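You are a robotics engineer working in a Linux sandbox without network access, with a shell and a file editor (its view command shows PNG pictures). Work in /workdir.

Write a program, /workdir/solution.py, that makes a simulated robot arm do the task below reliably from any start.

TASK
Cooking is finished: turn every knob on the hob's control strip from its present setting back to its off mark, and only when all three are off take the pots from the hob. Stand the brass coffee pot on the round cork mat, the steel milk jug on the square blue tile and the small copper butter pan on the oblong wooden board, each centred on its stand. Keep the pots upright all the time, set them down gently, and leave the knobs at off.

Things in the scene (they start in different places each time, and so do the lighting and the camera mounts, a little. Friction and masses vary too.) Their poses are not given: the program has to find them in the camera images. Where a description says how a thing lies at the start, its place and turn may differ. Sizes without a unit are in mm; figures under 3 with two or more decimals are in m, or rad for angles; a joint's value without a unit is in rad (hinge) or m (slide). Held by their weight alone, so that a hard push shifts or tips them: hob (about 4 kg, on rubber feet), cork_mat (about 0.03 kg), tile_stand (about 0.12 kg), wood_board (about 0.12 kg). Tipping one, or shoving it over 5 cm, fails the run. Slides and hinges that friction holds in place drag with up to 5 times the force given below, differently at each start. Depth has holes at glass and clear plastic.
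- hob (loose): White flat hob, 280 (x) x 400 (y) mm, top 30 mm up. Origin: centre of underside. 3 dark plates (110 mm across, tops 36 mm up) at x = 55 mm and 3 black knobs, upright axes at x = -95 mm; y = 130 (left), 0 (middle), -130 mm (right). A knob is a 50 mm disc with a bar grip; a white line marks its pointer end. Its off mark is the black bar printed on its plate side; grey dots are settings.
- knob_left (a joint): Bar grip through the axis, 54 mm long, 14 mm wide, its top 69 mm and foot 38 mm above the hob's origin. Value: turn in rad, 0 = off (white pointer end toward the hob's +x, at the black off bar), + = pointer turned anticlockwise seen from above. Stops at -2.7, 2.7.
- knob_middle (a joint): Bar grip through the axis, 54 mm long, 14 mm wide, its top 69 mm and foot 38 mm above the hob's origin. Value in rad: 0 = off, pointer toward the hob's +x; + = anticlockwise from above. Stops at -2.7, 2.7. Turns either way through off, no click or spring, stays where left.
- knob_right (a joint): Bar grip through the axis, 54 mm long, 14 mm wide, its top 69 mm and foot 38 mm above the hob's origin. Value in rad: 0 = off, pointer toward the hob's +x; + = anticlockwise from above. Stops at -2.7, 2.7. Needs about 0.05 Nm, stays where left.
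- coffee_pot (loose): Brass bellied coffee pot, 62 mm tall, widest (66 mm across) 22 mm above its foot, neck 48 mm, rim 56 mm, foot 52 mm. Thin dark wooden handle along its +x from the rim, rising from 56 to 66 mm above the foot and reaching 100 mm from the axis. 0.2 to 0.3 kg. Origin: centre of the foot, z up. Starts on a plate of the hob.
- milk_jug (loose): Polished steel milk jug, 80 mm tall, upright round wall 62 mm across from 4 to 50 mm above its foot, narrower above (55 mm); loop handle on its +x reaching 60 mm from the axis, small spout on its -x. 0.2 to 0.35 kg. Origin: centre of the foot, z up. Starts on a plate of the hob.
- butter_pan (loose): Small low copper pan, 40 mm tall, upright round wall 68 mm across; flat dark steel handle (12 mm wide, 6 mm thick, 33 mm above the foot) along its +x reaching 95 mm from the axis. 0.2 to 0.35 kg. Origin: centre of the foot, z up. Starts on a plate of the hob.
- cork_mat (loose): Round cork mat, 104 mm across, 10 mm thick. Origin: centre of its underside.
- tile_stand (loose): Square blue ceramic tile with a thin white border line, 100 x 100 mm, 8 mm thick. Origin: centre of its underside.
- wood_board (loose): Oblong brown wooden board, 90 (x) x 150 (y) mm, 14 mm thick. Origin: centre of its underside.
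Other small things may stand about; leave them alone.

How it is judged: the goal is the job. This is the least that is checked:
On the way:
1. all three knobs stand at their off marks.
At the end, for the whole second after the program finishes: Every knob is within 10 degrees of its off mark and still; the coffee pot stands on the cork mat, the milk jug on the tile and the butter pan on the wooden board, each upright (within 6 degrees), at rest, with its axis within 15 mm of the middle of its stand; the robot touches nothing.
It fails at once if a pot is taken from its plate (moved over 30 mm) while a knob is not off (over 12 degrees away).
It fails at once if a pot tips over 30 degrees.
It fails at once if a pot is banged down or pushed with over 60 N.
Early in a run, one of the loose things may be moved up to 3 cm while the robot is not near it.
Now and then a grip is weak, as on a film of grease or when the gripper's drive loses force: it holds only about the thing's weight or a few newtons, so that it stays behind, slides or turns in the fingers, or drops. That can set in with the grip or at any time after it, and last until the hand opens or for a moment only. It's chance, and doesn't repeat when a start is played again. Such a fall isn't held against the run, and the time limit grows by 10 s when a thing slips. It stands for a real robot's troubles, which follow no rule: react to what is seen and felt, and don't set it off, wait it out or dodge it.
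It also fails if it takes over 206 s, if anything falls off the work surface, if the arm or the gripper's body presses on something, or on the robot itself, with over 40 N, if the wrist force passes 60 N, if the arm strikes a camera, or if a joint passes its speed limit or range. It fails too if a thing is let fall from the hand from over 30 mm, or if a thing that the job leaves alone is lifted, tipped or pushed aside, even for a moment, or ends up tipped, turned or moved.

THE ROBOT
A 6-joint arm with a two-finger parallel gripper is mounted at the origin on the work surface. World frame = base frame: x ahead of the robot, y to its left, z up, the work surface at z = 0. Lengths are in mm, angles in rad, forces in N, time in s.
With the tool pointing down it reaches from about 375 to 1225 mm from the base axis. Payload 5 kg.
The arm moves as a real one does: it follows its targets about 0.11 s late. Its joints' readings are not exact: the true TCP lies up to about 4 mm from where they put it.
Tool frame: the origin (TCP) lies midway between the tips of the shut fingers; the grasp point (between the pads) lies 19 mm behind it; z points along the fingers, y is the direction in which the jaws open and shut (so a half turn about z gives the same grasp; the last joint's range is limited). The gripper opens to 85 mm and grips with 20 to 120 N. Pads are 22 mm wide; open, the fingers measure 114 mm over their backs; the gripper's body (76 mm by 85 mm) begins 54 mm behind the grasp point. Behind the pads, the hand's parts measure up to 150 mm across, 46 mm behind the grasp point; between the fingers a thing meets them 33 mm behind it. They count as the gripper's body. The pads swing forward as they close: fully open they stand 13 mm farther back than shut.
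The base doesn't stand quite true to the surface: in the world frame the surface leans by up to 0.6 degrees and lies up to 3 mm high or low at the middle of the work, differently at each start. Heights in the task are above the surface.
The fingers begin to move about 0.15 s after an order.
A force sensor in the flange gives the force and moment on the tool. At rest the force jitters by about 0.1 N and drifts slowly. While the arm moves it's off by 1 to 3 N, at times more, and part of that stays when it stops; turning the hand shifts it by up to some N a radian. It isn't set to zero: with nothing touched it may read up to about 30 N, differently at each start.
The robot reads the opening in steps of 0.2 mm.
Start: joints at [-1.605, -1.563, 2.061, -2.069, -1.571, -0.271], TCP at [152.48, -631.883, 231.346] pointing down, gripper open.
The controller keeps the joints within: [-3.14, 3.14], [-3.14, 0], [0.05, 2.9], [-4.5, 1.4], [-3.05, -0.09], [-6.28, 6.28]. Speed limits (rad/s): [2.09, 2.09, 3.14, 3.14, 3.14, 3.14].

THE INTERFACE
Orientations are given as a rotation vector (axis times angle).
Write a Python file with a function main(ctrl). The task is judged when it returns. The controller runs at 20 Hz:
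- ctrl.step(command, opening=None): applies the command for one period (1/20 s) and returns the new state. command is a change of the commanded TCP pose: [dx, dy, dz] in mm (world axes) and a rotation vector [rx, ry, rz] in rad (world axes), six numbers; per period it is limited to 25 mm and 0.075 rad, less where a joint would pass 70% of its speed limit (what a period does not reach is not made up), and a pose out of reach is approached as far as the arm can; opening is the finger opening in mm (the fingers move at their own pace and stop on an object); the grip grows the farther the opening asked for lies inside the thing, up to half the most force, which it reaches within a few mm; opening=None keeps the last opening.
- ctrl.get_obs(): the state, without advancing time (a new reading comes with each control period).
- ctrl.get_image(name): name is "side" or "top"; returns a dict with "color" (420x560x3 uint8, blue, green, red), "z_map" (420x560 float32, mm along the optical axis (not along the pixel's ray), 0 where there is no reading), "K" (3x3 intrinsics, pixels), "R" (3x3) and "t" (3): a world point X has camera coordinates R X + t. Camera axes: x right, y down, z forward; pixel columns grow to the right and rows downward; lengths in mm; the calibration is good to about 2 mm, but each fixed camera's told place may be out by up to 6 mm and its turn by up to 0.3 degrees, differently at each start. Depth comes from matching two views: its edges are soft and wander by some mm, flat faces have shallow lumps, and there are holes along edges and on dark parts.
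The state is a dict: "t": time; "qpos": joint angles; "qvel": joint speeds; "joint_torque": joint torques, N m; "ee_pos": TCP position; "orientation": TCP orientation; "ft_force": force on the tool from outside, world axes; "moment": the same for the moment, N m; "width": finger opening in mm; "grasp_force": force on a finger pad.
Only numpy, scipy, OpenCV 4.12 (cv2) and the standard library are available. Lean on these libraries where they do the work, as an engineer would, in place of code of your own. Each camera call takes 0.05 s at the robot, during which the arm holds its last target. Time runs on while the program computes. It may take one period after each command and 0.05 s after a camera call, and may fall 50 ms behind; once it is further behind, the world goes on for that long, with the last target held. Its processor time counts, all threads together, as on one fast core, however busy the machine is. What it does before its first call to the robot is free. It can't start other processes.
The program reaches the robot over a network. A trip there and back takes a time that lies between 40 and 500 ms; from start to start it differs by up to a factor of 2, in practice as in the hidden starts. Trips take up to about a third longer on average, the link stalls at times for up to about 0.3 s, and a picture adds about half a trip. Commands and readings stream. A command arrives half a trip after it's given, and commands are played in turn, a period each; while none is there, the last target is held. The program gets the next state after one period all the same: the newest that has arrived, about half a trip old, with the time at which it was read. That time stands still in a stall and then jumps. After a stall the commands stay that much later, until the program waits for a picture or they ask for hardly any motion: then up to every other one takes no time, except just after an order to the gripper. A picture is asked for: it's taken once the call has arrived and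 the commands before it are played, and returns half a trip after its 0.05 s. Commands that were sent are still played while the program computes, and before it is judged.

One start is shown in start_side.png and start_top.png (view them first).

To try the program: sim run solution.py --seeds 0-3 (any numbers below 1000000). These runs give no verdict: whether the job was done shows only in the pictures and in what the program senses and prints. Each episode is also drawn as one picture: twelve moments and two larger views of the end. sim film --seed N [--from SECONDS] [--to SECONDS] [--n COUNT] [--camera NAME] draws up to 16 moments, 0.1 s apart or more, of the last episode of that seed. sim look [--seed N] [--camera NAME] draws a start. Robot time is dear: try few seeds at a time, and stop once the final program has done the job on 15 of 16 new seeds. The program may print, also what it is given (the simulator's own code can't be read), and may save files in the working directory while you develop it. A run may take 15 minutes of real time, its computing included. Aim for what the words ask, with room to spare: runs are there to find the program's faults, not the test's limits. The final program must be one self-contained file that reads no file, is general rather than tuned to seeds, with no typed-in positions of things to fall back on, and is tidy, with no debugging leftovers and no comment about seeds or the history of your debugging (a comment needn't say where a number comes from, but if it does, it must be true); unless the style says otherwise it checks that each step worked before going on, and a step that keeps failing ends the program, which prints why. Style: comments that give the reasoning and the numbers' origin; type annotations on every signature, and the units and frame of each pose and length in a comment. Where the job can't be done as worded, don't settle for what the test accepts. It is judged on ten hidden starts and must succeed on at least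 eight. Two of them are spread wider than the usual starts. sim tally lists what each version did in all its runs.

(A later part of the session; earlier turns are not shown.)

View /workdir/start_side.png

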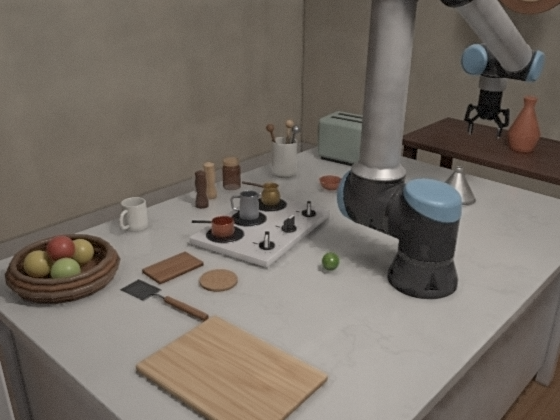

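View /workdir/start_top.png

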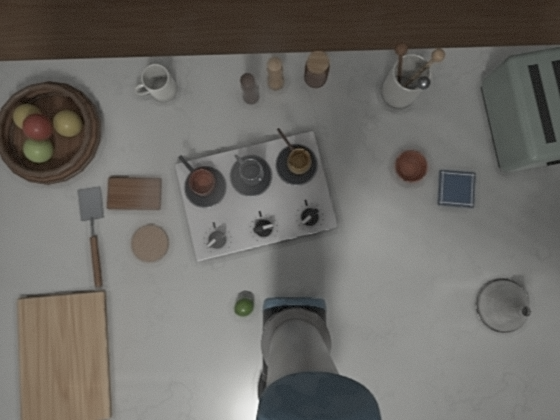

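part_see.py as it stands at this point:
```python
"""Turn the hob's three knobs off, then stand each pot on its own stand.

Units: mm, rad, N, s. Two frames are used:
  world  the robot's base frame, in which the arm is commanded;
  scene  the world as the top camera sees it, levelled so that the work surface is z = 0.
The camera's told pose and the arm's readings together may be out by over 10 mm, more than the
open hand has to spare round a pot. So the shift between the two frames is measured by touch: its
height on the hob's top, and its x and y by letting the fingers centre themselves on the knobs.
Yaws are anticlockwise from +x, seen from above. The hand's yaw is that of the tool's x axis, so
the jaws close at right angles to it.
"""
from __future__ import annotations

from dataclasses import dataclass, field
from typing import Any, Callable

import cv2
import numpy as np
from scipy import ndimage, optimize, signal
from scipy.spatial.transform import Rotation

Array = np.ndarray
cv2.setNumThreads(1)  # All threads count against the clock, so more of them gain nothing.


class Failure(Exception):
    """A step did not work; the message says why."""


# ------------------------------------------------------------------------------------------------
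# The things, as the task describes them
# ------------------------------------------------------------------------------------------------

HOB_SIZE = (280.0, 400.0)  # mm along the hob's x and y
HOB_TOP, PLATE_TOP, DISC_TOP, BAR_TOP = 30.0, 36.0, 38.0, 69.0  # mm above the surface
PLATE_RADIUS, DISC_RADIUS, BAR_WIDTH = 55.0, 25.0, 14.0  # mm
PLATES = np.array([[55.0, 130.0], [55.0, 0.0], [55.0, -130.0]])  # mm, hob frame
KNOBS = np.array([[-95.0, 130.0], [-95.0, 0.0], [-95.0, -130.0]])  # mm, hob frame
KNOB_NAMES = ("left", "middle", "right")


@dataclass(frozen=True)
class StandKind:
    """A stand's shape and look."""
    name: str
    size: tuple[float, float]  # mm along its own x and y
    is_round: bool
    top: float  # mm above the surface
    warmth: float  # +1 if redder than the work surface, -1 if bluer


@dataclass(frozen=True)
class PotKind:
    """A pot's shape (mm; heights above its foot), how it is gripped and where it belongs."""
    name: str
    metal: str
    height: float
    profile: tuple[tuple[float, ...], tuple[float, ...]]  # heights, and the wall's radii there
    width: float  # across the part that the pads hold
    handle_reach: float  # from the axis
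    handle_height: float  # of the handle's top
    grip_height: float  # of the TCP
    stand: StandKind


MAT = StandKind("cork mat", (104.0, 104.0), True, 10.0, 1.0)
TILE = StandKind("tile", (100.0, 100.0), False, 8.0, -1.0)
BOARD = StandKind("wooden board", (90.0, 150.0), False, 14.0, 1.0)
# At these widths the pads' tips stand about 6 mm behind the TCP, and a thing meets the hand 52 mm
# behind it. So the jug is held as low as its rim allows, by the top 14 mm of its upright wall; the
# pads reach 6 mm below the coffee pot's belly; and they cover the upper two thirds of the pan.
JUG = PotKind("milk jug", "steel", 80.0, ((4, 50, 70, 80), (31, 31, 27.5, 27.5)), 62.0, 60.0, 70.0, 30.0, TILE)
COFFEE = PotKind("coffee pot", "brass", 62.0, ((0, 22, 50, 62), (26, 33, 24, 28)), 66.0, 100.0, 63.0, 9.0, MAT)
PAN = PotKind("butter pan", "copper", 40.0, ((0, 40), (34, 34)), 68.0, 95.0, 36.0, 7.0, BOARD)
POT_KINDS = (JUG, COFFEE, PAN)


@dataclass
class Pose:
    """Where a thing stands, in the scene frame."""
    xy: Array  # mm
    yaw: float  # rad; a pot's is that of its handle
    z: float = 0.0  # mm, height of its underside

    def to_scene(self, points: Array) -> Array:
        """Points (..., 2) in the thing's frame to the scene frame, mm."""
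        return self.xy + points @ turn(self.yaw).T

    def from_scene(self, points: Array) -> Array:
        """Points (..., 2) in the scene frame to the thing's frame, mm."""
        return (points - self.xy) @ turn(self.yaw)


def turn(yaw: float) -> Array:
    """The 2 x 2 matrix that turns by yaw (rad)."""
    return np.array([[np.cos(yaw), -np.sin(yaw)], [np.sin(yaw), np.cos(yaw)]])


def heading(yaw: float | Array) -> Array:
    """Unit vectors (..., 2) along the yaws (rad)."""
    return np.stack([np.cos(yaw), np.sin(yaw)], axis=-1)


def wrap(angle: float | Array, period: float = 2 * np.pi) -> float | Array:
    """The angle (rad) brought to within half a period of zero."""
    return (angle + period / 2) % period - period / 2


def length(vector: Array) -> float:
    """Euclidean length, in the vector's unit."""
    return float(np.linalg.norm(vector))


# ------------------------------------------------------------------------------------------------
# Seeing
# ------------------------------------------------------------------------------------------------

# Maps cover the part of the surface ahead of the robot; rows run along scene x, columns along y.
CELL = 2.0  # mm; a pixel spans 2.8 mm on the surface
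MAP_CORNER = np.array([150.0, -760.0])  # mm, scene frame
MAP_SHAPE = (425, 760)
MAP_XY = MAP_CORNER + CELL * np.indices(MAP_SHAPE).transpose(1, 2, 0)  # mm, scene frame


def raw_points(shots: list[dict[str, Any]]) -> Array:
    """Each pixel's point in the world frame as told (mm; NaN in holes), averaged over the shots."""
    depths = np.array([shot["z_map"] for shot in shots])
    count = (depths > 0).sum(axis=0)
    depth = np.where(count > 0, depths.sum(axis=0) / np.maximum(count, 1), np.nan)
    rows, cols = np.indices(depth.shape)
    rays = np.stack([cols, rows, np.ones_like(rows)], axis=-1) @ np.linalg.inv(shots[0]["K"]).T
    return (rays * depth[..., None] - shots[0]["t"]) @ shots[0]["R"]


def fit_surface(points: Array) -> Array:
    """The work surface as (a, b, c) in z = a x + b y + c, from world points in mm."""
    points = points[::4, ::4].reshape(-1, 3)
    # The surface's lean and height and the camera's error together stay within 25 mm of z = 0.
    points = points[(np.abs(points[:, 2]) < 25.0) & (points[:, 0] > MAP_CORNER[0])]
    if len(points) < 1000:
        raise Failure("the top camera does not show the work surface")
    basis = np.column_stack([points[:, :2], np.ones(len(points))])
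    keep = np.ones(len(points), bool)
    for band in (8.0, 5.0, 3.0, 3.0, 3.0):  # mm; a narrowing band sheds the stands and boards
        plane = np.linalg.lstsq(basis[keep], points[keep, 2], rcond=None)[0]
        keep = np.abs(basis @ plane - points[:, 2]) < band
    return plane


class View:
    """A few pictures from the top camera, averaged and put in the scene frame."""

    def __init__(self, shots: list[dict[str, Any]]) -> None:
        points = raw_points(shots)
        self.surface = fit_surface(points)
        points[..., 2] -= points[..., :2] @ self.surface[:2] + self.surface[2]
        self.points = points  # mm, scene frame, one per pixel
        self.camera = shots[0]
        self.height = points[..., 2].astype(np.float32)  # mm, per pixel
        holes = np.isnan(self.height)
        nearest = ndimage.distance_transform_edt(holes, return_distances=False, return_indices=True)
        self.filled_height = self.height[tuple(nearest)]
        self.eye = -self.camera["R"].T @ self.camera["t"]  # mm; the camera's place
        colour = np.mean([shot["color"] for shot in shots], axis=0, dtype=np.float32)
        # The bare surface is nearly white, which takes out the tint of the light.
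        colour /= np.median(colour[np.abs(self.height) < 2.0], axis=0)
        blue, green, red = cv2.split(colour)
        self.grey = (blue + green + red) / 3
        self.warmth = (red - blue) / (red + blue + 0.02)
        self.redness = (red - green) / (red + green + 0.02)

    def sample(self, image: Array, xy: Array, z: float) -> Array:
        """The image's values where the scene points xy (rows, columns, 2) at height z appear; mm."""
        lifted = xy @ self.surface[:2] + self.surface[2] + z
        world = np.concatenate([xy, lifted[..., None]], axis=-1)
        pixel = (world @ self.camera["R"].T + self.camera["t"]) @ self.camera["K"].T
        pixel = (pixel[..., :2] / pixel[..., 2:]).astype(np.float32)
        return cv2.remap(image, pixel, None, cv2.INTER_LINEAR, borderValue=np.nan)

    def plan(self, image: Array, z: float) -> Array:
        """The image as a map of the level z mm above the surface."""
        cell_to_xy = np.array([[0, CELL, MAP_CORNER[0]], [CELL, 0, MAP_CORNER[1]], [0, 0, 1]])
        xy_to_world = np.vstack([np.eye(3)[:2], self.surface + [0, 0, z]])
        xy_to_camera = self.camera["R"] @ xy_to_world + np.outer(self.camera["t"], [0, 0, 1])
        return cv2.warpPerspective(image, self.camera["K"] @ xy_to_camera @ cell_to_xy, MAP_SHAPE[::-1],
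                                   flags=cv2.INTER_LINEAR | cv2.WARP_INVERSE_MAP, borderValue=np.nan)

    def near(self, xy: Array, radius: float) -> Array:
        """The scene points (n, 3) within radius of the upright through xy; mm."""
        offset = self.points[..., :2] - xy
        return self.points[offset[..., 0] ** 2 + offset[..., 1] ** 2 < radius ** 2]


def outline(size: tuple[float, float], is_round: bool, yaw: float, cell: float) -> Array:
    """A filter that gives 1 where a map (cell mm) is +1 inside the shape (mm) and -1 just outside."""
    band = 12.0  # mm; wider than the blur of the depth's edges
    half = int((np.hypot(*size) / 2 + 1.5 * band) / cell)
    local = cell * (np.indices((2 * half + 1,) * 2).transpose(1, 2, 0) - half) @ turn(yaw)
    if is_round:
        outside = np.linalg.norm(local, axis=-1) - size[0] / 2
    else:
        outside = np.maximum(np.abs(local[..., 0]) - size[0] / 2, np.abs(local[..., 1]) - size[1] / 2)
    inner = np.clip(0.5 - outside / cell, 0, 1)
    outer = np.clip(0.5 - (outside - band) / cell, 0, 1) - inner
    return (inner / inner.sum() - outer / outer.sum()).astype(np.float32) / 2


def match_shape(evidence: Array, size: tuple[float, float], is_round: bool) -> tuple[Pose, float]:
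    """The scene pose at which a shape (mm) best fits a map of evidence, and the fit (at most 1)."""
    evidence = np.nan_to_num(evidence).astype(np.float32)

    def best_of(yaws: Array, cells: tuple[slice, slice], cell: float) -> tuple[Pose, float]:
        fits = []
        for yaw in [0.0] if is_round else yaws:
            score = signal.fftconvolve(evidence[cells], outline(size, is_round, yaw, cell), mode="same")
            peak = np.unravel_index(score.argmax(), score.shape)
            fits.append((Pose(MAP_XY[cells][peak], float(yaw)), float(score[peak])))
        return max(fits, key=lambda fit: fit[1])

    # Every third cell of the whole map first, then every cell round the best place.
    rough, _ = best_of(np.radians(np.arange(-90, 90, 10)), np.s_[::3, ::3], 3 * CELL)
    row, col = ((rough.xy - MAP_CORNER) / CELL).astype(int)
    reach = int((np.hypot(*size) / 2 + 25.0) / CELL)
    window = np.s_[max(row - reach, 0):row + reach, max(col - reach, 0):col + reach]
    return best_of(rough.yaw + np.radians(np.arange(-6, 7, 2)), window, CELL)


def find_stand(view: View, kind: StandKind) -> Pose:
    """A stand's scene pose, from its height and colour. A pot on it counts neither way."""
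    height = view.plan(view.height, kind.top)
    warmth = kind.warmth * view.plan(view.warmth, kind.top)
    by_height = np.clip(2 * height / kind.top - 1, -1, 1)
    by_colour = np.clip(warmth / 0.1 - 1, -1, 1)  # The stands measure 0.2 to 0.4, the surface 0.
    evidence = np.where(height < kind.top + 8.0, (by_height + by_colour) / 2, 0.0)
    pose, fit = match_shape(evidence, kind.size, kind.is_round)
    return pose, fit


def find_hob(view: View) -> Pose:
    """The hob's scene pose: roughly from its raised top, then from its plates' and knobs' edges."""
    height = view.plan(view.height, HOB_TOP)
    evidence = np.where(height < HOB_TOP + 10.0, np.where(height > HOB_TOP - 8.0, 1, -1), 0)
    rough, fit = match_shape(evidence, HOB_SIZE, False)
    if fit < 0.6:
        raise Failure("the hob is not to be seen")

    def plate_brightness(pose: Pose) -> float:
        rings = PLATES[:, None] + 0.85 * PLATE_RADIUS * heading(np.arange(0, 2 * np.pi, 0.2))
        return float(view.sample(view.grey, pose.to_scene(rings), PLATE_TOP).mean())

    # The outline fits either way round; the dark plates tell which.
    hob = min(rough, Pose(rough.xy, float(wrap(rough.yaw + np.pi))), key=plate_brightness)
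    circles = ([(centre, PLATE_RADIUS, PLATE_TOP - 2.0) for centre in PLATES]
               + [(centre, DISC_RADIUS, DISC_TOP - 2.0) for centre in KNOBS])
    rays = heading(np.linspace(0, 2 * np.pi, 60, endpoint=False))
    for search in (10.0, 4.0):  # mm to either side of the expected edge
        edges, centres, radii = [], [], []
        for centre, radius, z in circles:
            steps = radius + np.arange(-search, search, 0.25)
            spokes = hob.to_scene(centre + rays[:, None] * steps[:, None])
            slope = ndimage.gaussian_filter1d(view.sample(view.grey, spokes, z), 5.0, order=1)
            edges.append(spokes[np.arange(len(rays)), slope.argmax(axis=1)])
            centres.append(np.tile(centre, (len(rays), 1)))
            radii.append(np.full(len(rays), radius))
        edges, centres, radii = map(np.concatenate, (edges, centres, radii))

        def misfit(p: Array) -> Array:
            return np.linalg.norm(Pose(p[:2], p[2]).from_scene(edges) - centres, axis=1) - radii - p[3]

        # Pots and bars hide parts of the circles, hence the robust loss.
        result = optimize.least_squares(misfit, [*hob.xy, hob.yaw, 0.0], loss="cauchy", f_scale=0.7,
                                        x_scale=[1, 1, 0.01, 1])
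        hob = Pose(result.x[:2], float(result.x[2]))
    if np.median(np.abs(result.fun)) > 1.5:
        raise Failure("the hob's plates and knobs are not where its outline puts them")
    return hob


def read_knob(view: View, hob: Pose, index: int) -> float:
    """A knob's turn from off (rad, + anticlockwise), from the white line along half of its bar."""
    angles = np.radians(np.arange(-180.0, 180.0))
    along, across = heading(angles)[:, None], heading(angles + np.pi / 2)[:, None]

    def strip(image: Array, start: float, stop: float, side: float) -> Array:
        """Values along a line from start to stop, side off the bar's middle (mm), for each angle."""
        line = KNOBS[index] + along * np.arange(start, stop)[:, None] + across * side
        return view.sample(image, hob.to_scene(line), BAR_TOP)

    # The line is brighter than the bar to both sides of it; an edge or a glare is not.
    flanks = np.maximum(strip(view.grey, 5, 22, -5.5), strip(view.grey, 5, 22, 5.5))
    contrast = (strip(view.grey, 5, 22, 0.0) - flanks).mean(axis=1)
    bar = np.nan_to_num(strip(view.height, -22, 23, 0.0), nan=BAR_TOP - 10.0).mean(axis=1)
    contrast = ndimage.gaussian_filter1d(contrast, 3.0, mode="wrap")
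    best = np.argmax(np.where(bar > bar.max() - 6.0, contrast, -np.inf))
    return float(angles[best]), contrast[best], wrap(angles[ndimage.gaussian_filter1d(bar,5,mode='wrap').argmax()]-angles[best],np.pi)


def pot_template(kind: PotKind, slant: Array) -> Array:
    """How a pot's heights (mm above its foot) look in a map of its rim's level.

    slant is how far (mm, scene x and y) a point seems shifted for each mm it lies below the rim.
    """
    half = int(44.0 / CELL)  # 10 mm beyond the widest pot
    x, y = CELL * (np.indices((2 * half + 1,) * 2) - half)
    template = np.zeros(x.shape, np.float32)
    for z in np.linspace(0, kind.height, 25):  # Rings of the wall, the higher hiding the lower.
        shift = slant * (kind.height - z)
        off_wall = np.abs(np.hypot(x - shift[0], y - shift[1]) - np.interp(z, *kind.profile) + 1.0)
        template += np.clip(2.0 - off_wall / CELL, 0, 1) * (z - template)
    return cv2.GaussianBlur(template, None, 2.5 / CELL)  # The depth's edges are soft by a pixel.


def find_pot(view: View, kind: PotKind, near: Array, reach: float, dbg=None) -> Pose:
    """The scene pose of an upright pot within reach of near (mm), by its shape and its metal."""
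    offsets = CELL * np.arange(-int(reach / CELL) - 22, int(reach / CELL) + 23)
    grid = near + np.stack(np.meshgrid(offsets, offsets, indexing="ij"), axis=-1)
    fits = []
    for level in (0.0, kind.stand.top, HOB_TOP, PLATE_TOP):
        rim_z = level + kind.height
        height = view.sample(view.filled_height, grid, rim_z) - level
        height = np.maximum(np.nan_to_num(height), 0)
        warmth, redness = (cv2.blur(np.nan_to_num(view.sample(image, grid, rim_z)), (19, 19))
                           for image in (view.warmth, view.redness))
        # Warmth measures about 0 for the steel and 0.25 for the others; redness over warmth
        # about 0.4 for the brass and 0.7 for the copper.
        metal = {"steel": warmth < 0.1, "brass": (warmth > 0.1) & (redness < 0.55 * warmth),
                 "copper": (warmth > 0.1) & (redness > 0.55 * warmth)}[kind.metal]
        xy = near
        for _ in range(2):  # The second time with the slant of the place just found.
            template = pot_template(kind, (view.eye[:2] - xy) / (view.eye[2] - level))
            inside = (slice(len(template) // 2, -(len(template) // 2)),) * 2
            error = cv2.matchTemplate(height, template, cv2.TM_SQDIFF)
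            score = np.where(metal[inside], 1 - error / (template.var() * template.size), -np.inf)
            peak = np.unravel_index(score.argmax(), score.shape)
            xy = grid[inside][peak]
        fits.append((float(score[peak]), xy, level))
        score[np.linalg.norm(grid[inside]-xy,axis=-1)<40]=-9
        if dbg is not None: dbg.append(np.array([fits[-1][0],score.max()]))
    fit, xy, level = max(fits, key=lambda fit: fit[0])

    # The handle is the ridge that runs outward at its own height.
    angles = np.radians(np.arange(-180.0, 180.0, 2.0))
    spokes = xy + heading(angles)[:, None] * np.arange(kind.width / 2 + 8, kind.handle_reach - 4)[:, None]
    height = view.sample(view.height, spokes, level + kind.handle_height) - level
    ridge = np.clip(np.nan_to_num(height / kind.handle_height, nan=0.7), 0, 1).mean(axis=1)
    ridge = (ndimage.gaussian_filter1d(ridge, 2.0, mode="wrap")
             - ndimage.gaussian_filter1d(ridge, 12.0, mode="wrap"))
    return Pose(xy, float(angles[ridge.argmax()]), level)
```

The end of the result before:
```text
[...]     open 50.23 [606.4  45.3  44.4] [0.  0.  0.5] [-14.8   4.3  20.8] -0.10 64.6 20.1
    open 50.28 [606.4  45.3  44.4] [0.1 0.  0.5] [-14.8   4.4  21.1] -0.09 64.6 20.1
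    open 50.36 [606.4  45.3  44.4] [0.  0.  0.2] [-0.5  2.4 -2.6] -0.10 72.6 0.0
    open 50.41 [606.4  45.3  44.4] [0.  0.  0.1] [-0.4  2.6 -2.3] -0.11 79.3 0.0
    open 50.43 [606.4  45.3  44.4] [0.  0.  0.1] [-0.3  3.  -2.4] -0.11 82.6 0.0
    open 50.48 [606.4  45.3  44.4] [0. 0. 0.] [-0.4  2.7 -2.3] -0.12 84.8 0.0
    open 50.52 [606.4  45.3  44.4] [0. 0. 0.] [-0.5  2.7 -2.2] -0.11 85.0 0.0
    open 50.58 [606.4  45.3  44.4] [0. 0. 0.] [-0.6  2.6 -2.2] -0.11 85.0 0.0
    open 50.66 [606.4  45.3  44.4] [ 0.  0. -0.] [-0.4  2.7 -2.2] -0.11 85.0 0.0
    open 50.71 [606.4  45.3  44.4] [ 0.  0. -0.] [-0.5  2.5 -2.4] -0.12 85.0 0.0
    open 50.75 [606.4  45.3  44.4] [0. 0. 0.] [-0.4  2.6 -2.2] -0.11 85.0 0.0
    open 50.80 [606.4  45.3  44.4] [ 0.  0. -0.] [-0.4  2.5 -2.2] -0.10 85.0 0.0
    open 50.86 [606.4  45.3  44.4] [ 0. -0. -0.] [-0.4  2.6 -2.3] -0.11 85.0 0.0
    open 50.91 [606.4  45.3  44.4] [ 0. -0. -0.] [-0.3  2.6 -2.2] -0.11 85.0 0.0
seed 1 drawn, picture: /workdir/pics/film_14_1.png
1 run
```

```bash
cd /workdir; python3 - <<'E'
s=open('part_see.py').read()
s=s.replace('''open hand has to spare round a pot. So the shift between the two frames is measured by touch: its
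height on the hob's top, and its x and y by letting the fingers centre themselves on the knobs.
''','''open hand has to spare round a pot. So the level shift between the two frames is measured by touch,
by closing the fingers softly on the knobs' bars. The grips tolerate the few mm of doubt in height,
and pots are set down by feel.
''')
s=s.replace("from dataclasses import dataclass, field","from dataclasses import dataclass").replace("import ndimage, optimize, signal","import ndimage, optimize, signal")
s=s.replace("PLATE_RADIUS, DISC_RADIUS, BAR_WIDTH = 55.0, 25.0, 14.0  # mm","PLATE_RADIUS, DISC_RADIUS, BAR_WIDTH, BAR_LENGTH = 55.0, 25.0, 14.0, 54.0  # mm")
s=s.replace('''    return pose, fit

''','''    if fit < 0.3:  # A bare stand fits at 0.6 or more, one with its pot on it somewhat less.
        raise Failure(f"the {kind.name} is not to be seen")
    log('stand',kind.name,pose.xy,fit)
    return pose

''')
s=s.replace('''    return float(angles[best]), contrast[best], wrap(angles[ndimage.gaussian_filter1d(bar,5,mode='wrap').argmax()]-angles[best],np.pi)
''','''    if contrast[best] < 0.1:  # It measures 0.35 or more.
        raise Failure(f"the {KNOB_NAMES[index]} knob's pointer is not to be seen")
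    return float(angles[best])


def hob_disturbed(before: View, now: View, hob: Pose) -> bool:
    """Whether the heights on and round the hob have changed where the arm leaves them in view."""
    inside = (np.abs(hob.from_scene(before.points[..., :2])) < np.array(HOB_SIZE) / 2 + 30.0).all(axis=-1)
    arm = ndimage.maximum_filter(now.filled_height, 17) > PLATE_TOP + JUG.height + 15.0
    changed = inside & ~arm & (np.abs(now.height - before.height) > HOB_TOP / 2)
    log('disturbed',changed.sum(),(inside&~arm).sum(),inside.sum())
    return bool(changed.sum() > 60)  # About a strip of 3 mm along half of one side
''')
s=s.replace(", dbg=None","").replace('''        score[np.linalg.norm(grid[inside]-xy,axis=-1)<40]=-9
        if dbg is not None: dbg.append(np.array([fits[-1][0],score.max()]))
''','').replace('''    fit, xy, level = max(fits, key=lambda fit: fit[0])
''','''    fit, xy, level = max(fits, key=lambda fit: fit[0])
    log('pot',kind.name,xy,level,fit)
    if fit < 0.25:  # An upright pot fits at 0.5 or more, other things at about 0 or less.
        raise Failure(f"the {kind.name} is not to be seen standing upright")
''')
a=s.index("    def near(self");b=s.index("def outline")
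s=s[:a].rstrip()+"\n\n\n"+s[b:]
s=s.replace("    handle_height: float  # of the handle's top\n","    handle_span: tuple[float, float]  # heights of the handle's underside and top\n")
s=s.replace("60.0, 70.0, 30.0, TILE","60.0, (10.0, 70.0), 30.0, TILE").replace("100.0, 63.0, 9.0","100.0, (50.0, 63.0), 9.0").replace("95.0, 36.0, 7.0","95.0, (30.0, 36.0), 7.0").replace("kind.handle_height","kind.handle_span[1]")
open('part_see.py','w').write(s)
E
cat > part_act.py <<'E'


# ------------------------------------------------------------------------------------------------
# Planning a pot's move (all in the scene frame)
# ------------------------------------------------------------------------------------------------

# The open hand as boxes round its axis: half sizes along tool x and y, and the underside's height
# above the TCP (mm). They are the fingers, their linkage, and the body.
HAND_BOXES = ((14.0, 57.0, 5.0), (20.0, 75.0, 50.0), (38.0, 43.0, 73.0))
ROOM = 10.0  # mm kept between what moves and what stands about: twice the doubt after calibration
NEAREST_REACH = 390.0  # mm from the base's axis; the arm's limit is about 375


@dataclass
class Move:
    """How a pot gets to its stand."""
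    kind: PotKind
    pot: Pose
    pick_yaw: float  # rad, of the hand
    place_yaw: float  # rad, of the hand
    path: Array  # (n, 2) mm, from the pot to the middle of its stand
    carry_z: float  # mm, height of the pot's foot on the way
    cost: float  # mm of plain travel that would be as risky


def obstacles_for(view: View, kind: PotKind, pot: Pose) -> Array:
    """The scene points (n, 3; mm) that stand above the surface, without this pot's own."""
    points = view.points[(view.height > 5.0) & (view.height < 400.0)]
    own = np.zeros(len(points), bool)
    # The depth smears a thing along the camera's rays, so each point is also tried higher up its ray.
    for share in (0.0, 0.5, 1.0):
        rise = share * np.maximum(pot.z + kind.height - points[:, 2:], 0)
        xy = points[:, :2] + rise * (view.eye[:2] - points[:, :2]) / (view.eye[2] - points[:, 2:])
        x, y = pot.from_scene(xy).T
        own |= np.hypot(x, y) < kind.width / 2 + 12.0
        own |= (x > 0) & (x < kind.handle_reach + 12.0) & (np.abs(y) < 18.0)
    return points[~own]


def box_room(points: Array, frame: Pose, centre_x: float, box: tuple[float, float, float]) -> float:
    """The level distance (mm, at most 3 ROOM) from a box in a frame to the points that reach up to it."""
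    local = frame.from_scene(points[points[:, 2] > frame.z + box[2] - 4.0, :2]) - [centre_x, 0.0]
    return float(np.linalg.norm(np.maximum(np.abs(local) - box[:2], 0), axis=1).min(initial=3 * ROOM))


def hand_room(points: Array, tcp: Pose) -> float:
    """The room (mm) that the points leave round the open hand."""
    return min(box_room(points, tcp, 0.0, box) for box in HAND_BOXES)


def plan_path(points: Array, kind: PotKind, pot: Pose, goal: Array) -> tuple[Array, float, float]:
    """A smooth path (n, 2) to the goal, the foot's height on it, and its cost; all mm.

    A pot that slips lands upright on level ground but topples on a step, a knob or another pot.
    So the path is kept short, low and over level ground.
    """
    cell = 4 * CELL
    ground = np.zeros(np.array(MAP_SHAPE) // 4 + 1, np.float32)

    def cells(xy: Array) -> tuple[Array, Array]:
        index = np.clip(np.rint((xy - MAP_CORNER) / cell).astype(int), 0, np.array(ground.shape) - 1)
        return index[..., 0], index[..., 1]

    def disc(radius: float) -> Array:
        return cv2.getStructuringElement(cv2.MORPH_ELLIPSE, (2 * round(radius / cell) + 1,) * 2)

    np.maximum.at(ground, cells(points[:, :2]), points[:, 2])
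    # The hand turns on the way, so every part is taken as a disc: (radius, underside above the foot).
    parts = [(kind.width / 2, 0.0), (kind.handle_reach, kind.handle_span[0])]
    parts += [(half_y, kind.grip_height + underside) for _, half_y, underside in HAND_BOXES]
    needed = np.max([cv2.dilate(ground, disc(radius + ROOM)) - z for radius, z in parts], axis=0)
    # Closing fills the gaps that the camera's shadows leave in the map.
    landing = cv2.morphologyEx(ground, cv2.MORPH_CLOSE, disc(2 * cell))
    uneven = cv2.morphologyEx(landing, cv2.MORPH_GRADIENT, disc(kind.width / 2))
    risk = np.clip(uneven - 12.0, 0, 60.0) / 10.0  # A step as low as a stand topples nothing.

    # Cubic Bezier curves, with the inner control points set off to either side of the straight line.
    line = goal - pot.xy
    side = turn(np.pi / 2) @ line
    offsets = np.array([a * line + b * side for a in (0.0, 0.33) for b in np.linspace(-0.8, 0.8, 17)])
    u = np.linspace(0, 1, 60)[:, None]
    paths = ((1 - u) ** 3 * pot.xy + 3 * u * (1 - u) ** 2 * (pot.xy + offsets[:, None, None])
             + 3 * u ** 2 * (1 - u) * (goal - offsets[:, None]) + u ** 3 * goal).reshape(-1, len(u), 2)
    # At this least height a pot that slips onto the level it came from is clear of the fingers, so
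    # it is not dragged along, and the shut fingers show that it is gone.
    least = pot.z + kind.height - kind.grip_height + 4.0
    heights = np.maximum(needed[cells(paths)].max(axis=1) + 1.5 * ROOM, least)
    steps = np.linalg.norm(np.diff(paths, axis=1), axis=2)
    costs = (steps * (1 + risk[cells(paths[:, 1:])])).sum(axis=1) + 10.0 * (heights - least)
    reach = np.linalg.norm(paths, axis=2).min(axis=1)
    costs[reach < min(NEAREST_REACH, length(pot.xy) - 5.0, length(goal) - 5.0)] += 1e4
    best = costs.argmin()
    return paths[best], float(heights[best]), float(costs[best])


def plan_move(view: View, kind: PotKind, pot: Pose, stands: dict[StandKind, Pose]) -> Move:
    """The grip, path and set-down that leave most room, with the least turning for it."""
    points = obstacles_for(view, kind, pot)
    goal = stands[kind.stand].xy
    path, carry_z, cost = plan_path(points, kind, pot, goal)

    nearby = points[np.linalg.norm(points[:, :2] - pot.xy, axis=1) < 130.0]
    # The jaws close across the handle's line, give or take what keeps the pads off handle and spout.
    picks = [(hand_room(nearby, Pose(pot.xy, pot.yaw + skew, pot.z + kind.grip_height)), skew)
             for skew in np.radians(np.arange(-35, 36, 5))]
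    pick_room, skew = max(picks, key=lambda pick: min(pick[0], 1.5 * ROOM) - 10.0 * abs(pick[1]))

    # The handle also keeps off the other stands, where a pot and the hand will come.
    ring = 60.0 * heading(np.linspace(0, 2 * np.pi, 36))
    reserved = [np.column_stack([pose.xy + ring, np.full(len(ring), 70.0)])
                for other, pose in stands.items() if other != kind.stand]
    nearby = points[np.linalg.norm(points[:, :2] - goal, axis=1) < 150.0]
    handle_box = (kind.handle_reach / 2, 8.0, kind.handle_span[0])
    places = []
    for swing in np.radians(np.arange(-150, 151, 10)):
        placed = Pose(goal, pot.yaw + swing, kind.stand.top)
        room = min(hand_room(nearby, Pose(goal, placed.yaw + skew, placed.z + kind.grip_height)),
                   box_room(nearby, placed, handle_box[0], handle_box))
        spare = min(room, box_room(np.vstack(reserved), placed, handle_box[0], handle_box) + ROOM)
        places.append((min(spare, 2 * ROOM) - 4.0 * abs(swing), room, swing))
    _, place_room, swing = max(places)

    log('plan',kind.name,'room',pick_room,place_room,'skew',skew,'swing',swing,'z',carry_z,'cost',cost)
    room = min(pick_room, place_room)
    # A tight spot waits its turn, as taking another pot first may widen it.
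    cost = cost + 500.0 * max(1.5 * ROOM - pick_room, 0.0) if room > 0 else np.inf
    pick_yaw = handy_yaw(pot.yaw + skew, swing, pot.xy)
    return Move(kind, pot, pick_yaw, pick_yaw + swing, path, carry_z, cost)


def azimuth(xy: Array) -> float:
    """The bearing (rad) of a point (mm) from the base's axis."""
    return float(np.arctan2(xy[1], xy[0]))


def handy_yaw(yaw: float, swing: float, xy: Array) -> float:
    """Of the yaws (rad) half turns apart, the one that keeps the last joint mid-range during a swing."""
    return float(azimuth(xy) + wrap(yaw + swing / 2 - azimuth(xy), np.pi) - swing / 2)


# ------------------------------------------------------------------------------------------------
# The arm
# ------------------------------------------------------------------------------------------------

PERIOD = 0.05  # s
FULL_OPENING = 85.0  # mm
TRAVEL_SPEED = 440.0  # mm/s, under the controller's 25 mm a period, so that no command is cut short
TURN_SPEED = 1.2  # rad/s, likewise under its 0.075 rad a period
TRAVEL_Z = 190.0  # mm, world height of the TCP on long moves: well above pots and small things
PARK_RADIUS, PARK_AZIMUTH = 620.0, 1.33  # mm, rad: about as at the start, out of the camera's way
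GRIP_STIFFNESS = 19.0  # N on a pad for each mm asked for inside a thing, measured on a pot


class Arm:
    """Moves the downward hand in the world frame and keeps count of the pose commanded so far."""

    def __init__(self, ctrl: Any) -> None:
        self.ctrl = ctrl
        self.state = ctrl.get_obs()
        self.position = np.array(self.state["ee_pos"], float)  # mm, commanded TCP
        self.yaw = azimuth(Rotation.from_rotvec(self.state["orientation"]).apply([1, 0, 0]))
        self.opening = FULL_OPENING  # mm, commanded
        self.delay = 0.5  # s from a command to its reading; measured with each picture

    @property
    def force(self) -> Array:
        """The latest force on the tool, N in world axes, with the sensor's unknown bias."""
        return np.asarray(self.state["ft_force"])

    @property
    def width(self) -> float:
        """The latest finger opening, mm."""
        return float(self.state["width"])

    def step(self, shift: Array = np.zeros(3), swing: float = 0.0) -> None:
        """One period, moving the target by shift (mm, world) and swing (rad)."""
        self.state = self.ctrl.step([*shift, 0.0, 0.0, swing], self.opening)
        self.position = self.position + shift
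        self.yaw += swing

    def hold(self, seconds: float) -> None:
        """Stand still, by the robot's clock, which a stalled link does not advance."""
        until = self.state["t"] + seconds
        while self.state["t"] < until:
            self.step()

    def settle(self) -> None:
        """Wait until the readings show the arm at rest on its target."""
        until = self.state["t"] + 2.0 + self.delay
        while self.state["t"] < until:
            self.step()
            # A firm contact bends the arm by up to 1 mm.
            if length(self.state["ee_pos"] - self.position) < 1.2 and np.abs(self.state["qvel"]).max() < 0.015:
                return
        # The controller has cut a command short, so the count starts again from the reading.
        log('RESYNC',self.state["ee_pos"] - self.position)
        self.position = np.array(self.state["ee_pos"], float)

    def resting_force(self) -> Array:
        """The force (N, world axes) averaged over a few periods at rest, to measure contact from."""
        readings = []
        for _ in range(3):
            self.step()
            readings.append(self.force)
        return np.mean(readings, axis=0)

    def follow(self, path: Array, yaw: float, speed: float = TRAVEL_SPEED, ramp: float = 0.35,
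               stop: Callable[[], bool] = lambda: False) -> bool:
        """Move through the points (n, 3; mm, world) while turning to yaw (rad); False if stop() ends it.

        The speed (mm/s) is reached and lost over ramp seconds.
        """
        path = np.vstack([self.position, path])
        arc = np.concatenate([[0.0], np.cumsum(np.linalg.norm(np.diff(path, axis=0), axis=1))])
        swing = yaw - self.yaw
        cruise = max(arc[-1] / speed, abs(swing) / TURN_SPEED)
        duration = cruise + ramp if cruise > ramp else 2 * np.sqrt(cruise * ramp)
        times = (np.arange(int(duration / PERIOD) + 1) + 0.5) * PERIOD
        shares = np.minimum(np.minimum(times, times[::-1]), ramp)
        shares /= shares.sum()
        points = np.column_stack([np.interp(np.cumsum(shares) * arc[-1], arc, axis) for axis in path.T])
        for share, shift in zip(shares, np.diff(np.vstack([path[0], points]), axis=0)):
            self.step(shift, share * swing)
            if stop():
                return False
        return True

    def to_height(self, z: float, speed: float = TRAVEL_SPEED) -> None:
        """Move straight up or down to the world height z (mm) at speed (mm/s)."""
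        self.follow(np.array([*self.position[:2], z]), self.yaw, speed)

    def travel(self, xy: Array, yaw: float) -> None:
        """Go to above xy (mm, world) at the travel height, on an arc round the base."""
        if self.position[2] < TRAVEL_Z - 1.0:
            self.to_height(TRAVEL_Z)
        radii = np.linspace(length(self.position[:2]), length(xy), 30)
        bearings = np.linspace(azimuth(self.position), azimuth(xy), 30)
        heights = np.linspace(self.position[2], TRAVEL_Z, 30)
        self.follow(np.column_stack([radii[:, None] * heading(bearings), heights]), yaw)

    def arrive(self, target: Array, yaw: float) -> None:
        """Come to rest at the target (mm, world) and yaw (rad), making up for any command cut short."""
        for _ in range(2):
            self.follow(target, yaw)
            self.settle()
            if length(self.position - target) < 0.1:
                return
        raise Failure(f"the arm cannot reach {np.round(target)} mm")

    def set_fingers(self, opening: float) -> None:
        """Order an opening (mm) and wait until the fingers have stopped."""
        # They start 0.15 s late and move at about 150 mm/s; the grip takes 0.1 s more to build up.
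        travel = min(abs(opening - self.width), 25.0)
        self.opening = opening
        self.hold(self.delay + 0.2 + travel / 150.0)

    def photograph(self, count: int) -> View:
        """Average some pictures from the top camera."""
        start = self.ctrl.get_obs()["t"]
        shots = [self.ctrl.get_image("top") for _ in range(count)]
        self.state = self.ctrl.get_obs()
        if count > 1:  # A picture takes a trip and a half, so this errs on the long side.
            self.delay = float(np.clip((self.state["t"] - start) / count, 0.1, 0.8))
        return View(shots)

    def look(self) -> View:
        """Swing the arm aside, to whichever side is nearer, and look at the scene."""
        if abs(azimuth(self.position)) < PARK_AZIMUTH - 0.05:
            bearing = np.copysign(PARK_AZIMUTH, azimuth(self.position))
            self.travel(PARK_RADIUS * heading(bearing), float(np.clip(self.yaw, bearing - 1.5, bearing + 1.5)))
        return self.photograph(3)


# ------------------------------------------------------------------------------------------------
# The job
# ------------------------------------------------------------------------------------------------

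KNOB_GRIP_Z = 48.0  # mm, scene height of the TCP: 10 above the disc, 21 below the bar's top
KNOB_HOVER_Z = 95.0  # mm, clear of the bars
KNOB_TOLERANCE = np.radians(5.0)  # Half of what is asked; the camera reads a knob to about 2 degrees.
PLACE_TOLERANCE = 7.0  # mm; about half of what is asked, the rest being for the camera's error
FIRST_DOUBT = 15.5  # mm that a bar may be off before calibration: all the open hand has round its ends
LATER_DOUBT = 4.0  # mm, after calibration on another knob
LIGHT_GRIP = 10.0  # N on a pad: holds a pot's 3.5 N, yet lets it slide when it meets its stand
TRIES = 4  # for each knob and each pot
LAST_REFINEMENT = 170.0  # s; a pot's move and the look after it take up to 30 of the 206 allowed


class Job:
    """The task, as a loop of looking and then doing what remains to be done."""

    def __init__(self, ctrl: Any) -> None:
        self.arm = Arm(ctrl)
        self.view = self.arm.look()
        self.hob = find_hob(self.view)
        # The surface lies within 3 mm of z = 0 and the camera's idea of it is about as doubtful,
        # so the height is taken midway between the two.
        self.surface = self.view.surface.copy()  # (a, b, c) in z = a x + b y + c, mm, world
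        self.surface[2] -= (self.surface @ [*self.hob.xy, 1.0]) / 2
        self.shift = np.zeros(2)  # mm, from the scene's x and y to the world's
        self.calibrated = False
        self.tries: Counter[str] = Counter()
        # Where to look for each pot: a scene point and a reach, mm. At first that covers all plates.
        self.whereabouts = {kind: (self.hob.to_scene(PLATES[1]), 200.0) for kind in POT_KINDS}

    def world(self, xy: Array, z: float) -> Array:
        """Scene points xy (..., 2) at height z as world points (..., 3); mm."""
        height = xy @ self.surface[:2] + self.surface[2] + z
        return np.concatenate([xy + self.shift, np.asarray(height)[..., None]], axis=-1)

    def count_try(self, name: str) -> None:
        """Count an attempt at a step, and give up on one that keeps failing."""
        self.tries[name] += 1
        if self.tries[name] > TRIES:
            raise Failure(f"the {name} is still not right after {TRIES} tries")

    def run(self) -> None:
        """Knobs first, checked afresh before every pot; ends when a look shows nothing left to do."""
        while True:
            angles = [read_knob(self.view, self.hob, index) for index in range(len(KNOBS))]
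            log('LOOK',self.arm.state['t'],'hob',self.hob.xy,self.hob.yaw,'knobs',np.degrees(angles),'delay',self.arm.delay)
            on = [index for index, angle in enumerate(angles) if abs(angle) > KNOB_TOLERANCE]
            if on:
                self.turn_knobs_off(on, angles)
            elif move := self.next_move():
                self.count_try(move.kind.name)
                self.move_pot(move)
            else:
                return
            self.view = self.arm.look()
            self.hob = find_hob(self.view)
            dump(self.view)

    # Knobs ---------------------------------------------------------------------------------------

    def turn_knobs_off(self, indices: list[int], angles: list[float]) -> None:
        """Turn these knobs from their angles (rad) to off, the nearest first."""
        arm = self.arm
        axes = self.hob.to_scene(KNOBS)
        indices = sorted(indices, key=lambda index: length(axes[index] - arm.position[:2]))
        for index in indices:
            axis, angle = axes[index], angles[index]
            yaw = handy_yaw(self.hob.yaw + angle, -angle, axis)
            arm.opening = BAR_WIDTH + 2 * FIRST_DOUBT
            if index == indices[0]:
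                arm.travel(self.world(axis, 0.0)[:2], yaw)
                arm.arrive(self.world(axis, KNOB_HOVER_Z), yaw)
                # The hob may have been moved since it was seen; a finger must not land on a bar.
                if hob_disturbed(self.view, arm.photograph(1), self.hob):
                    self.count_try("hob's place")
                    return
            self.count_try(f"{KNOB_NAMES[index]} knob")
            if not self.calibrated:
                # Across the bar and then along it gives both parts of the shift.
                self.feel_bar(axis, yaw, BAR_WIDTH, FIRST_DOUBT)
                self.leave_bar(axis, FULL_OPENING)
                self.feel_bar(axis, handy_yaw(yaw + np.pi / 2, 0.0, axis), BAR_LENGTH, FIRST_DOUBT)
                self.leave_bar(axis, FULL_OPENING)
                self.calibrated = True
            self.feel_bar(axis, yaw, BAR_WIDTH, LATER_DOUBT)
            self.turn_bar(axis, yaw - angle, KNOB_NAMES[index])
            self.leave_bar(axis, BAR_WIDTH + 2 * FIRST_DOUBT)

    def feel_bar(self, axis: Array, yaw: float, size: float, doubt: float) -> None:
        """Straddle a bar (size mm between the jaws) at the scene point axis, and correct the shift.

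        The fingers close until one touches: the gap left is twice the error, and the force tells
        on which side. A single finger gives about 10 N a mm, far softer than any other contact.
        """
        arm = self.arm
        arm.opening = size + 2 * FIRST_DOUBT
        arm.arrive(self.world(axis, KNOB_HOVER_Z), yaw)
        arm.to_height(self.world(axis, KNOB_GRIP_Z)[2], 120.0)
        arm.settle()
        if doubt < FIRST_DOUBT:
            arm.set_fingers(size + 2 * doubt)
        rest, across = arm.resting_force(), heading(yaw + np.pi / 2)
        until = arm.state["t"] + 20.0
        while arm.width > size + 0.5:
            # Never more than 2.5 mm ahead of the reading, so that a slow link cannot raise the force.
            arm.opening = min(arm.opening, max(arm.opening - 0.35, arm.width - 2.5))
            arm.step()
            push = (arm.force - rest)[:2] @ across
            if abs(push) > 1.2 and arm.state["grasp_force"] > 0.3:
                self.shift = self.shift + np.sign(push) * across * (arm.width - size) / 2
                break
            if arm.state["t"] > until:
                raise Failure("the fingers do not close on a knob's bar")
        log('feel',arm.state['t'],size,arm.width,arm.force-rest,self.shift)
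        arm.follow(self.world(axis, KNOB_GRIP_Z), yaw, 40.0, 0.1)

    def turn_bar(self, axis: Array, yaw: float, name: str) -> None:
        """Grip the bar between the fingers and turn the hand to yaw (rad), about the scene point axis."""
        arm = self.arm
        # The pads act as a fork. Under a light grip (about 20 N) they can slide along the bar,
        # so that what error is left in the axis does not drag the hob.
        arm.set_fingers(BAR_WIDTH - 1.2)
        rest = arm.resting_force()
        PK=[0,0]
        def trouble() -> bool:
            PK[0]=max(PK[0],length(arm.force-rest));PK[1]=max(PK[1],arm.width)
            # A bar that stays behind prises the fingers apart.
            return length(arm.force - rest) > 30.0 or arm.width > BAR_WIDTH + 4.0
        log('grip',arm.width,arm.state['grasp_force'])
        if not arm.follow(arm.position, yaw, stop=trouble):
            print(f"The {name} knob did not follow the hand; it will be looked at again.")
        arm.settle()
        log('turned',arm.state['t'],PK,arm.force-rest,arm.width,arm.state['grasp_force'])

    def leave_bar(self, axis: Array, opening: float) -> None:
        """Open the fingers (mm) and rise clear of the knob at the scene point axis (mm)."""
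        self.arm.opening = opening
        self.arm.hold(0.3)  # Commands are played in turn, so only the fingers' own lag is waited for.
        self.arm.to_height(self.world(axis, KNOB_HOVER_Z)[2])

    # Pots ----------------------------------------------------------------------------------------

    def next_move(self) -> Move | None:
        """The least risky move of a pot that is not yet centred on its stand; None if all are."""
        stands = {kind.stand: find_stand(self.view, kind.stand) for kind in POT_KINDS}
        # Late in the run there is no time to better a pot that is already within what is asked.
        tolerance = PLACE_TOLERANCE if self.arm.state["t"] < LAST_REFINEMENT else 13.0
        moves = []
        for kind in POT_KINDS:
            pot = find_pot(self.view, kind, *self.whereabouts[kind])
            self.whereabouts[kind] = (pot.xy, 60.0)
            log('  off',kind.name,pot.xy - stands[kind.stand].xy)
            if length(pot.xy - stands[kind.stand].xy) > tolerance:
                moves.append(plan_move(self.view, kind, pot, stands))
        best = min(moves, key=lambda move: move.cost, default=None)
        if best and np.isinf(best.cost):
            raise Failure(f"there is no room for the hand to move the {best.kind.name}")
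        return best

    def move_pot(self, move: Move) -> None:
        """Pick a pot up, carry it and set it down. If it is lost on the way, note where to look."""
        arm, kind, pot = self.arm, move.kind, move.pot
        arm.opening = FULL_OPENING
        grip = self.world(pot.xy, pot.z + kind.grip_height)
        arm.travel(grip[:2], move.pick_yaw)
        arm.arrive(self.world(pot.xy, pot.z + kind.height + 15.0), move.pick_yaw)
        arm.to_height(grip[2], 120.0)
        arm.settle()
        f0=arm.force
        # The pads swing downward as they close, which under a full grip would press the pot onto
        # its plate with 25 N. So they close lightly, and tighten as the lift begins.
        arm.set_fingers(kind.width - 1.2)
        log('pick',kind.name,arm.state['t'],arm.width,arm.state['grasp_force'],arm.force-f0)
        arm.opening = kind.width - 25.0
        arm.hold(0.1)
        path = self.world(move.path, move.carry_z + kind.grip_height)
        arm.to_height(path[0, 2], 100.0)
        arm.settle()
        log('lifted',arm.state['t'],arm.width,arm.state['grasp_force'],arm.force-f0)

        def gone() -> bool:
            return arm.width < kind.width - 22.0  # No part of any pot is so narrow.

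        def slid() -> bool:
            return arm.width < kind.width - 5.0  # A full grip sinks in by about 3 mm.

        if slid():
            print(f"The {kind.name} slipped as it was lifted; it will be gripped afresh.")
            if not gone():
                self.set_down(kind, pot.xy, pot.z, True)
        else:
            if arm.follow(path, move.place_yaw, 250.0, 0.5, stop=gone):
                arm.settle()
            self.whereabouts[kind] = (arm.position[:2] - self.shift, 200.0)
            log('carried',arm.state['t'],arm.width,arm.state['grasp_force'],arm.force-f0)
            if gone():
                print(f"The {kind.name} slipped out on the way; it will be looked for.")
            else:
                self.set_down(kind, move.path[-1], kind.stand.top, slid())
        if gone():  # The shut fingers may be just over the pot, so they rise before they open.
            arm.to_height(max(TRAVEL_Z, arm.position[2]))
        arm.set_fingers(FULL_OPENING)

    def set_down(self, kind: PotKind, xy: Array, level: float, has_slid: bool) -> None:
        """Lower the pot in hand until it is felt to stand at the scene point xy on the level (mm).

        Held firmly, a pot meets its stand at some 25 N a mm, too stiff to stop in time over this
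        link. Under a light grip it slides in the fingers instead, which bounds the force.
        """
        arm = self.arm
        down = self.world(xy, level + kind.grip_height)[2]
        # The pot may hang low: by up to 25 mm with no change in width, else by all its gripped height.
        hang = kind.height - kind.grip_height if has_slid else 25.0
        arm.to_height(min(down + hang, arm.position[2]), 150.0)
        arm.set_fingers(arm.width + 1.2)
        if arm.state["grasp_force"] > LIGHT_GRIP:
            log('  light',arm.width,arm.state['grasp_force'])
            arm.set_fingers(arm.opening + (arm.state["grasp_force"] - LIGHT_GRIP) / GRIP_STIFFNESS)
        rest = arm.resting_force()
        log('light',arm.state['t'],arm.width,arm.state['grasp_force'])
        # Heights are good to about 4 mm: slow from 5 mm above, and by 6 mm below the pot must stand,
        # even if a weak grip passes on too little force to tell.
        while (above := arm.position[2] - down) > -6.0:
            arm.step(np.array([0.0, 0.0, -(15.0 if above > 5.0 else 2.5) * PERIOD]))
            if arm.force[2] - rest[2] > 4.0:
                log('  touch',arm.state['ee_pos'][2]-down,arm.force-rest)
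                arm.hold(arm.delay)  # Motion upsets the sensor by some N; a real contact stays.
                if arm.force[2] - rest[2] > 4.0:
                    break
        log('down',arm.state['t'],above,arm.force-rest,arm.width,arm.state['grasp_force'])


def main(ctrl: Any) -> None:
    """Do the task, or print why it could not be done."""
    try:
        Job(ctrl).run()
        print("Done: the knobs are off and every pot stands on its stand.")
    except Failure as failure:
        print(f"Stopped: {failure}.")
E
cat > build.py <<'E'
import re
s=open('part_see.py').read()+open('part_act.py').read()
s=s.replace("from dataclasses import","from collections import Counter\nfrom dataclasses import")
dbg='''
import pickle,time
np.set_printoptions(precision=1,suppress=True,linewidth=200)
def log(*a): print(*[round(float(x),2) if isinstance(x,(float,np.floating)) else x for x in a])
RUN=time.time_ns()//1000000%100000000
N=[0]
def dump(v):
    N[0]+=1
    if N[0]==1: print('RUN',RUN)
    pickle.dump(v.camera,open('/workdir/data/v_%d_%d.pkl'%(RUN,N[0]),'wb'))
'''
open('dev.py','w').write(s+dbg)
clean=''.join(l for l in s.splitlines(True) if not re.match(r'\s*(log\(|dump\(|PK|f0=)',l))
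open('solution.py','w').write(clean)
E
python3 build.py; time sim run dev.py --seeds 1
```

```text
seed 1: ran (173.87 s, 1.32 s of it while the program computed)
  peaks (forces smoothed over 0.04 s; joint_speed as a share of its limit): {'wrist_N': 27.29, 'joint_speed': 0.44}
  printed:
    LOOK 1.08 hob [553.  62.] -0.23 knobs [ 69. -93. 115.] delay 0.36
    disturbed 64 14437 19234
    RUN 20560415
    LOOK 9.55 hob [553.   62.1] -0.23 knobs [ 70. -93. 115.] delay 0.41
    disturbed 45 14473 19217
    feel 19.82 14.0 19.98 [ 2.2  0.5 -0.7] [2.9 0.6]
    feel 25.85 54.0 79.03 [-0.  -1.4  1. ] [  5.4 -11.7]
    feel 33.15 14.0 14.43 [ 1.4  0.6 -0.7] [  5.7 -11.6]
    grip 13.1 43.24
    turned 36.56 [13.348971713413338, 13.098] [ 9.7 -7.4 -7.2] 13.1 42.13
    feel 43.55 14.0 14.65 [ 1.5 -0.4 -1.5] [  6.  -11.7]
    grip 13.32 34.28
    turned 46.69 [15.476488098124529, 13.32] [11.3  7.8 -8.7] 13.32 33.09
    feel 53.39 14.0 14.43 [-0.9  0.7  0.9] [  6.  -11.7]
    grip 13.1 44.55
    turned 56.12 [9.030945556335075, 13.098] [-1.1  8.6  3.6] 13.1 44.67
    LOOK 60.27 hob [553.4  63. ] -0.24 knobs [-7. -6. -5.] delay 0.41
    disturbed 40 13392 19234
    feel 67.04 14.0 17.09 [-0.7 -1.4  0.6] [  5.4 -13.2]
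    grip 13.54 36.59
    turned 68.88 [2.4854212515697, 13.542] [ 1.1 -3.1 -2.3] 13.32 28.16
    feel 74.38 14.0 16.43 [0.4 1.2 0.2] [  5.8 -12. ]
    grip 13.54 34.76
    turned 76.13 [3.852600589715396, 13.542] [-0.9 -0.1 -0.5] 13.54 30.16
    LOOK 80.39 hob [552.7  60.7] -0.23 knobs [6. 6. 7.] delay 0.38
    disturbed 43 13395 19233
    feel 86.45 14.0 21.76 [-0.1  1.4  0.1] [ 6.3 -8.2]
    grip 13.54 37.93
    turned 88.33 [4.852367905461062, 13.542] [ 6.9 -0.1 -7. ] 13.32 28.5
    feel 93.28 14.0 19.09 [-0.2 -1.3 -0. ] [  6.  -10.7]
    grip 13.54 33.54
    turned 95.12 [0.39590595910792886, 13.542] [-2.   1.3  3.3] 13.54 30.15
    feel 100.44 14.0 17.32 [0.  2.6 1. ] [ 6.2 -9. ]
    grip 13.54 33.02
    turned 102.29 [3.8392320979090586, 13.542] [ 1.3 -0.1 -1.7] 13.32 29.1
    LOOK 106.76 hob [552.4  60.7] -0.23 knobs [6. 7. 7.] delay 0.41
    disturbed 45 14160 19216
    feel 113.72 14.0 18.2 [-0.6 -2.6  0.1] [  5.9 -11.1]
    grip 13.54 33.24
    turned 115.57 [3.907220535631814, 13.542] [-2.7 -0.1  2.4] 13.54 30.5
    feel 120.28 14.0 19.76 [0.2 2.5 0.9] [ 6.2 -8.3]
    grip 13.54 31.76
    turned 122.22 [0.6684406537612189, 13.542] [ 3.1 -2.1 -5. ] 13.32 28.62
    feel 127.51 14.0 16.87 [-0.4 -1.3  0.1] [ 6.1 -9.7]
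    grip 13.76 39.79
    turned 129.32 [6.241179151571537, 13.764] [-7.1  1.4  7.3] 13.32 29.27
    LOOK 133.53 hob [552.9  61.7] -0.24 knobs [0. 0. 1.] delay 0.42
    stand tile [ 440. -428.] 0.64
    stand cork mat [348. 308.] 0.74
    stand wooden board [ 474. -264.] 0.8
    pot milk jug [576.5 -82.7] 30.0 0.77
      off milk jug [136.5 345.3]
    plan milk jug room 30.0 30.0 skew 0.0 swing 0.0 z 84.0 cost 621.88
    pot coffee pot [604.5  45.3] 36.0 0.78
      off coffee pot [ 256.5 -262.7]
    plan coffee pot room 26.44 30.0 skew 0.0 swing 0.0 z 93.0 cost 699.32
    pot butter pan [634.5 175.3] 36.0 0.58
      off butter pan [160.5 439.3]
    plan butter pan room 30.0 30.0 skew 0.0 swing 0.0 z 101.65 cost 1270.66
    pick milk jug 139.49 61.27 26.44 [-4.4 -0.8 10.2]
    lifted 140.96 60.38 65.31 [ 0.5  0.2 -2.9]
    carried 143.56 60.38 65.33 [ 0.7  0.7 -3.1]
      light 61.72 11.66
    light 145.71 61.72 8.82
      touch -4.38 [-0.7  1.3  4.8]
    down 151.49 -5.12 [-1.3  3.4 16.4] 61.72 9.98
    LOOK 155.48 hob [552.8  61.1] -0.23 knobs [5. 5. 6.] delay 0.42
    disturbed 23 14217 19236
    feel 162.53 14.0 17.54 [-0.4 -1.2 -0.1] [  5.8 -11.5]
    grip 13.54 36.47
    turned 164.32 [0.29363530917711256, 13.542] [ 0.6 -3.  -1.8] 13.54 30.34
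    LOOK 168.8 hob [552.5  61. ] -0.23 knobs [7. 7. 7.] delay 0.43
    disturbed 24 14177 19221
    Stopped: the right knob is still not right after 4 tries.
seed 1 drawn, picture: /workdir/pics/film_15_1.png
1 run

real	7m40.290s
user	0m0.049s
sys	0m0.020s
```

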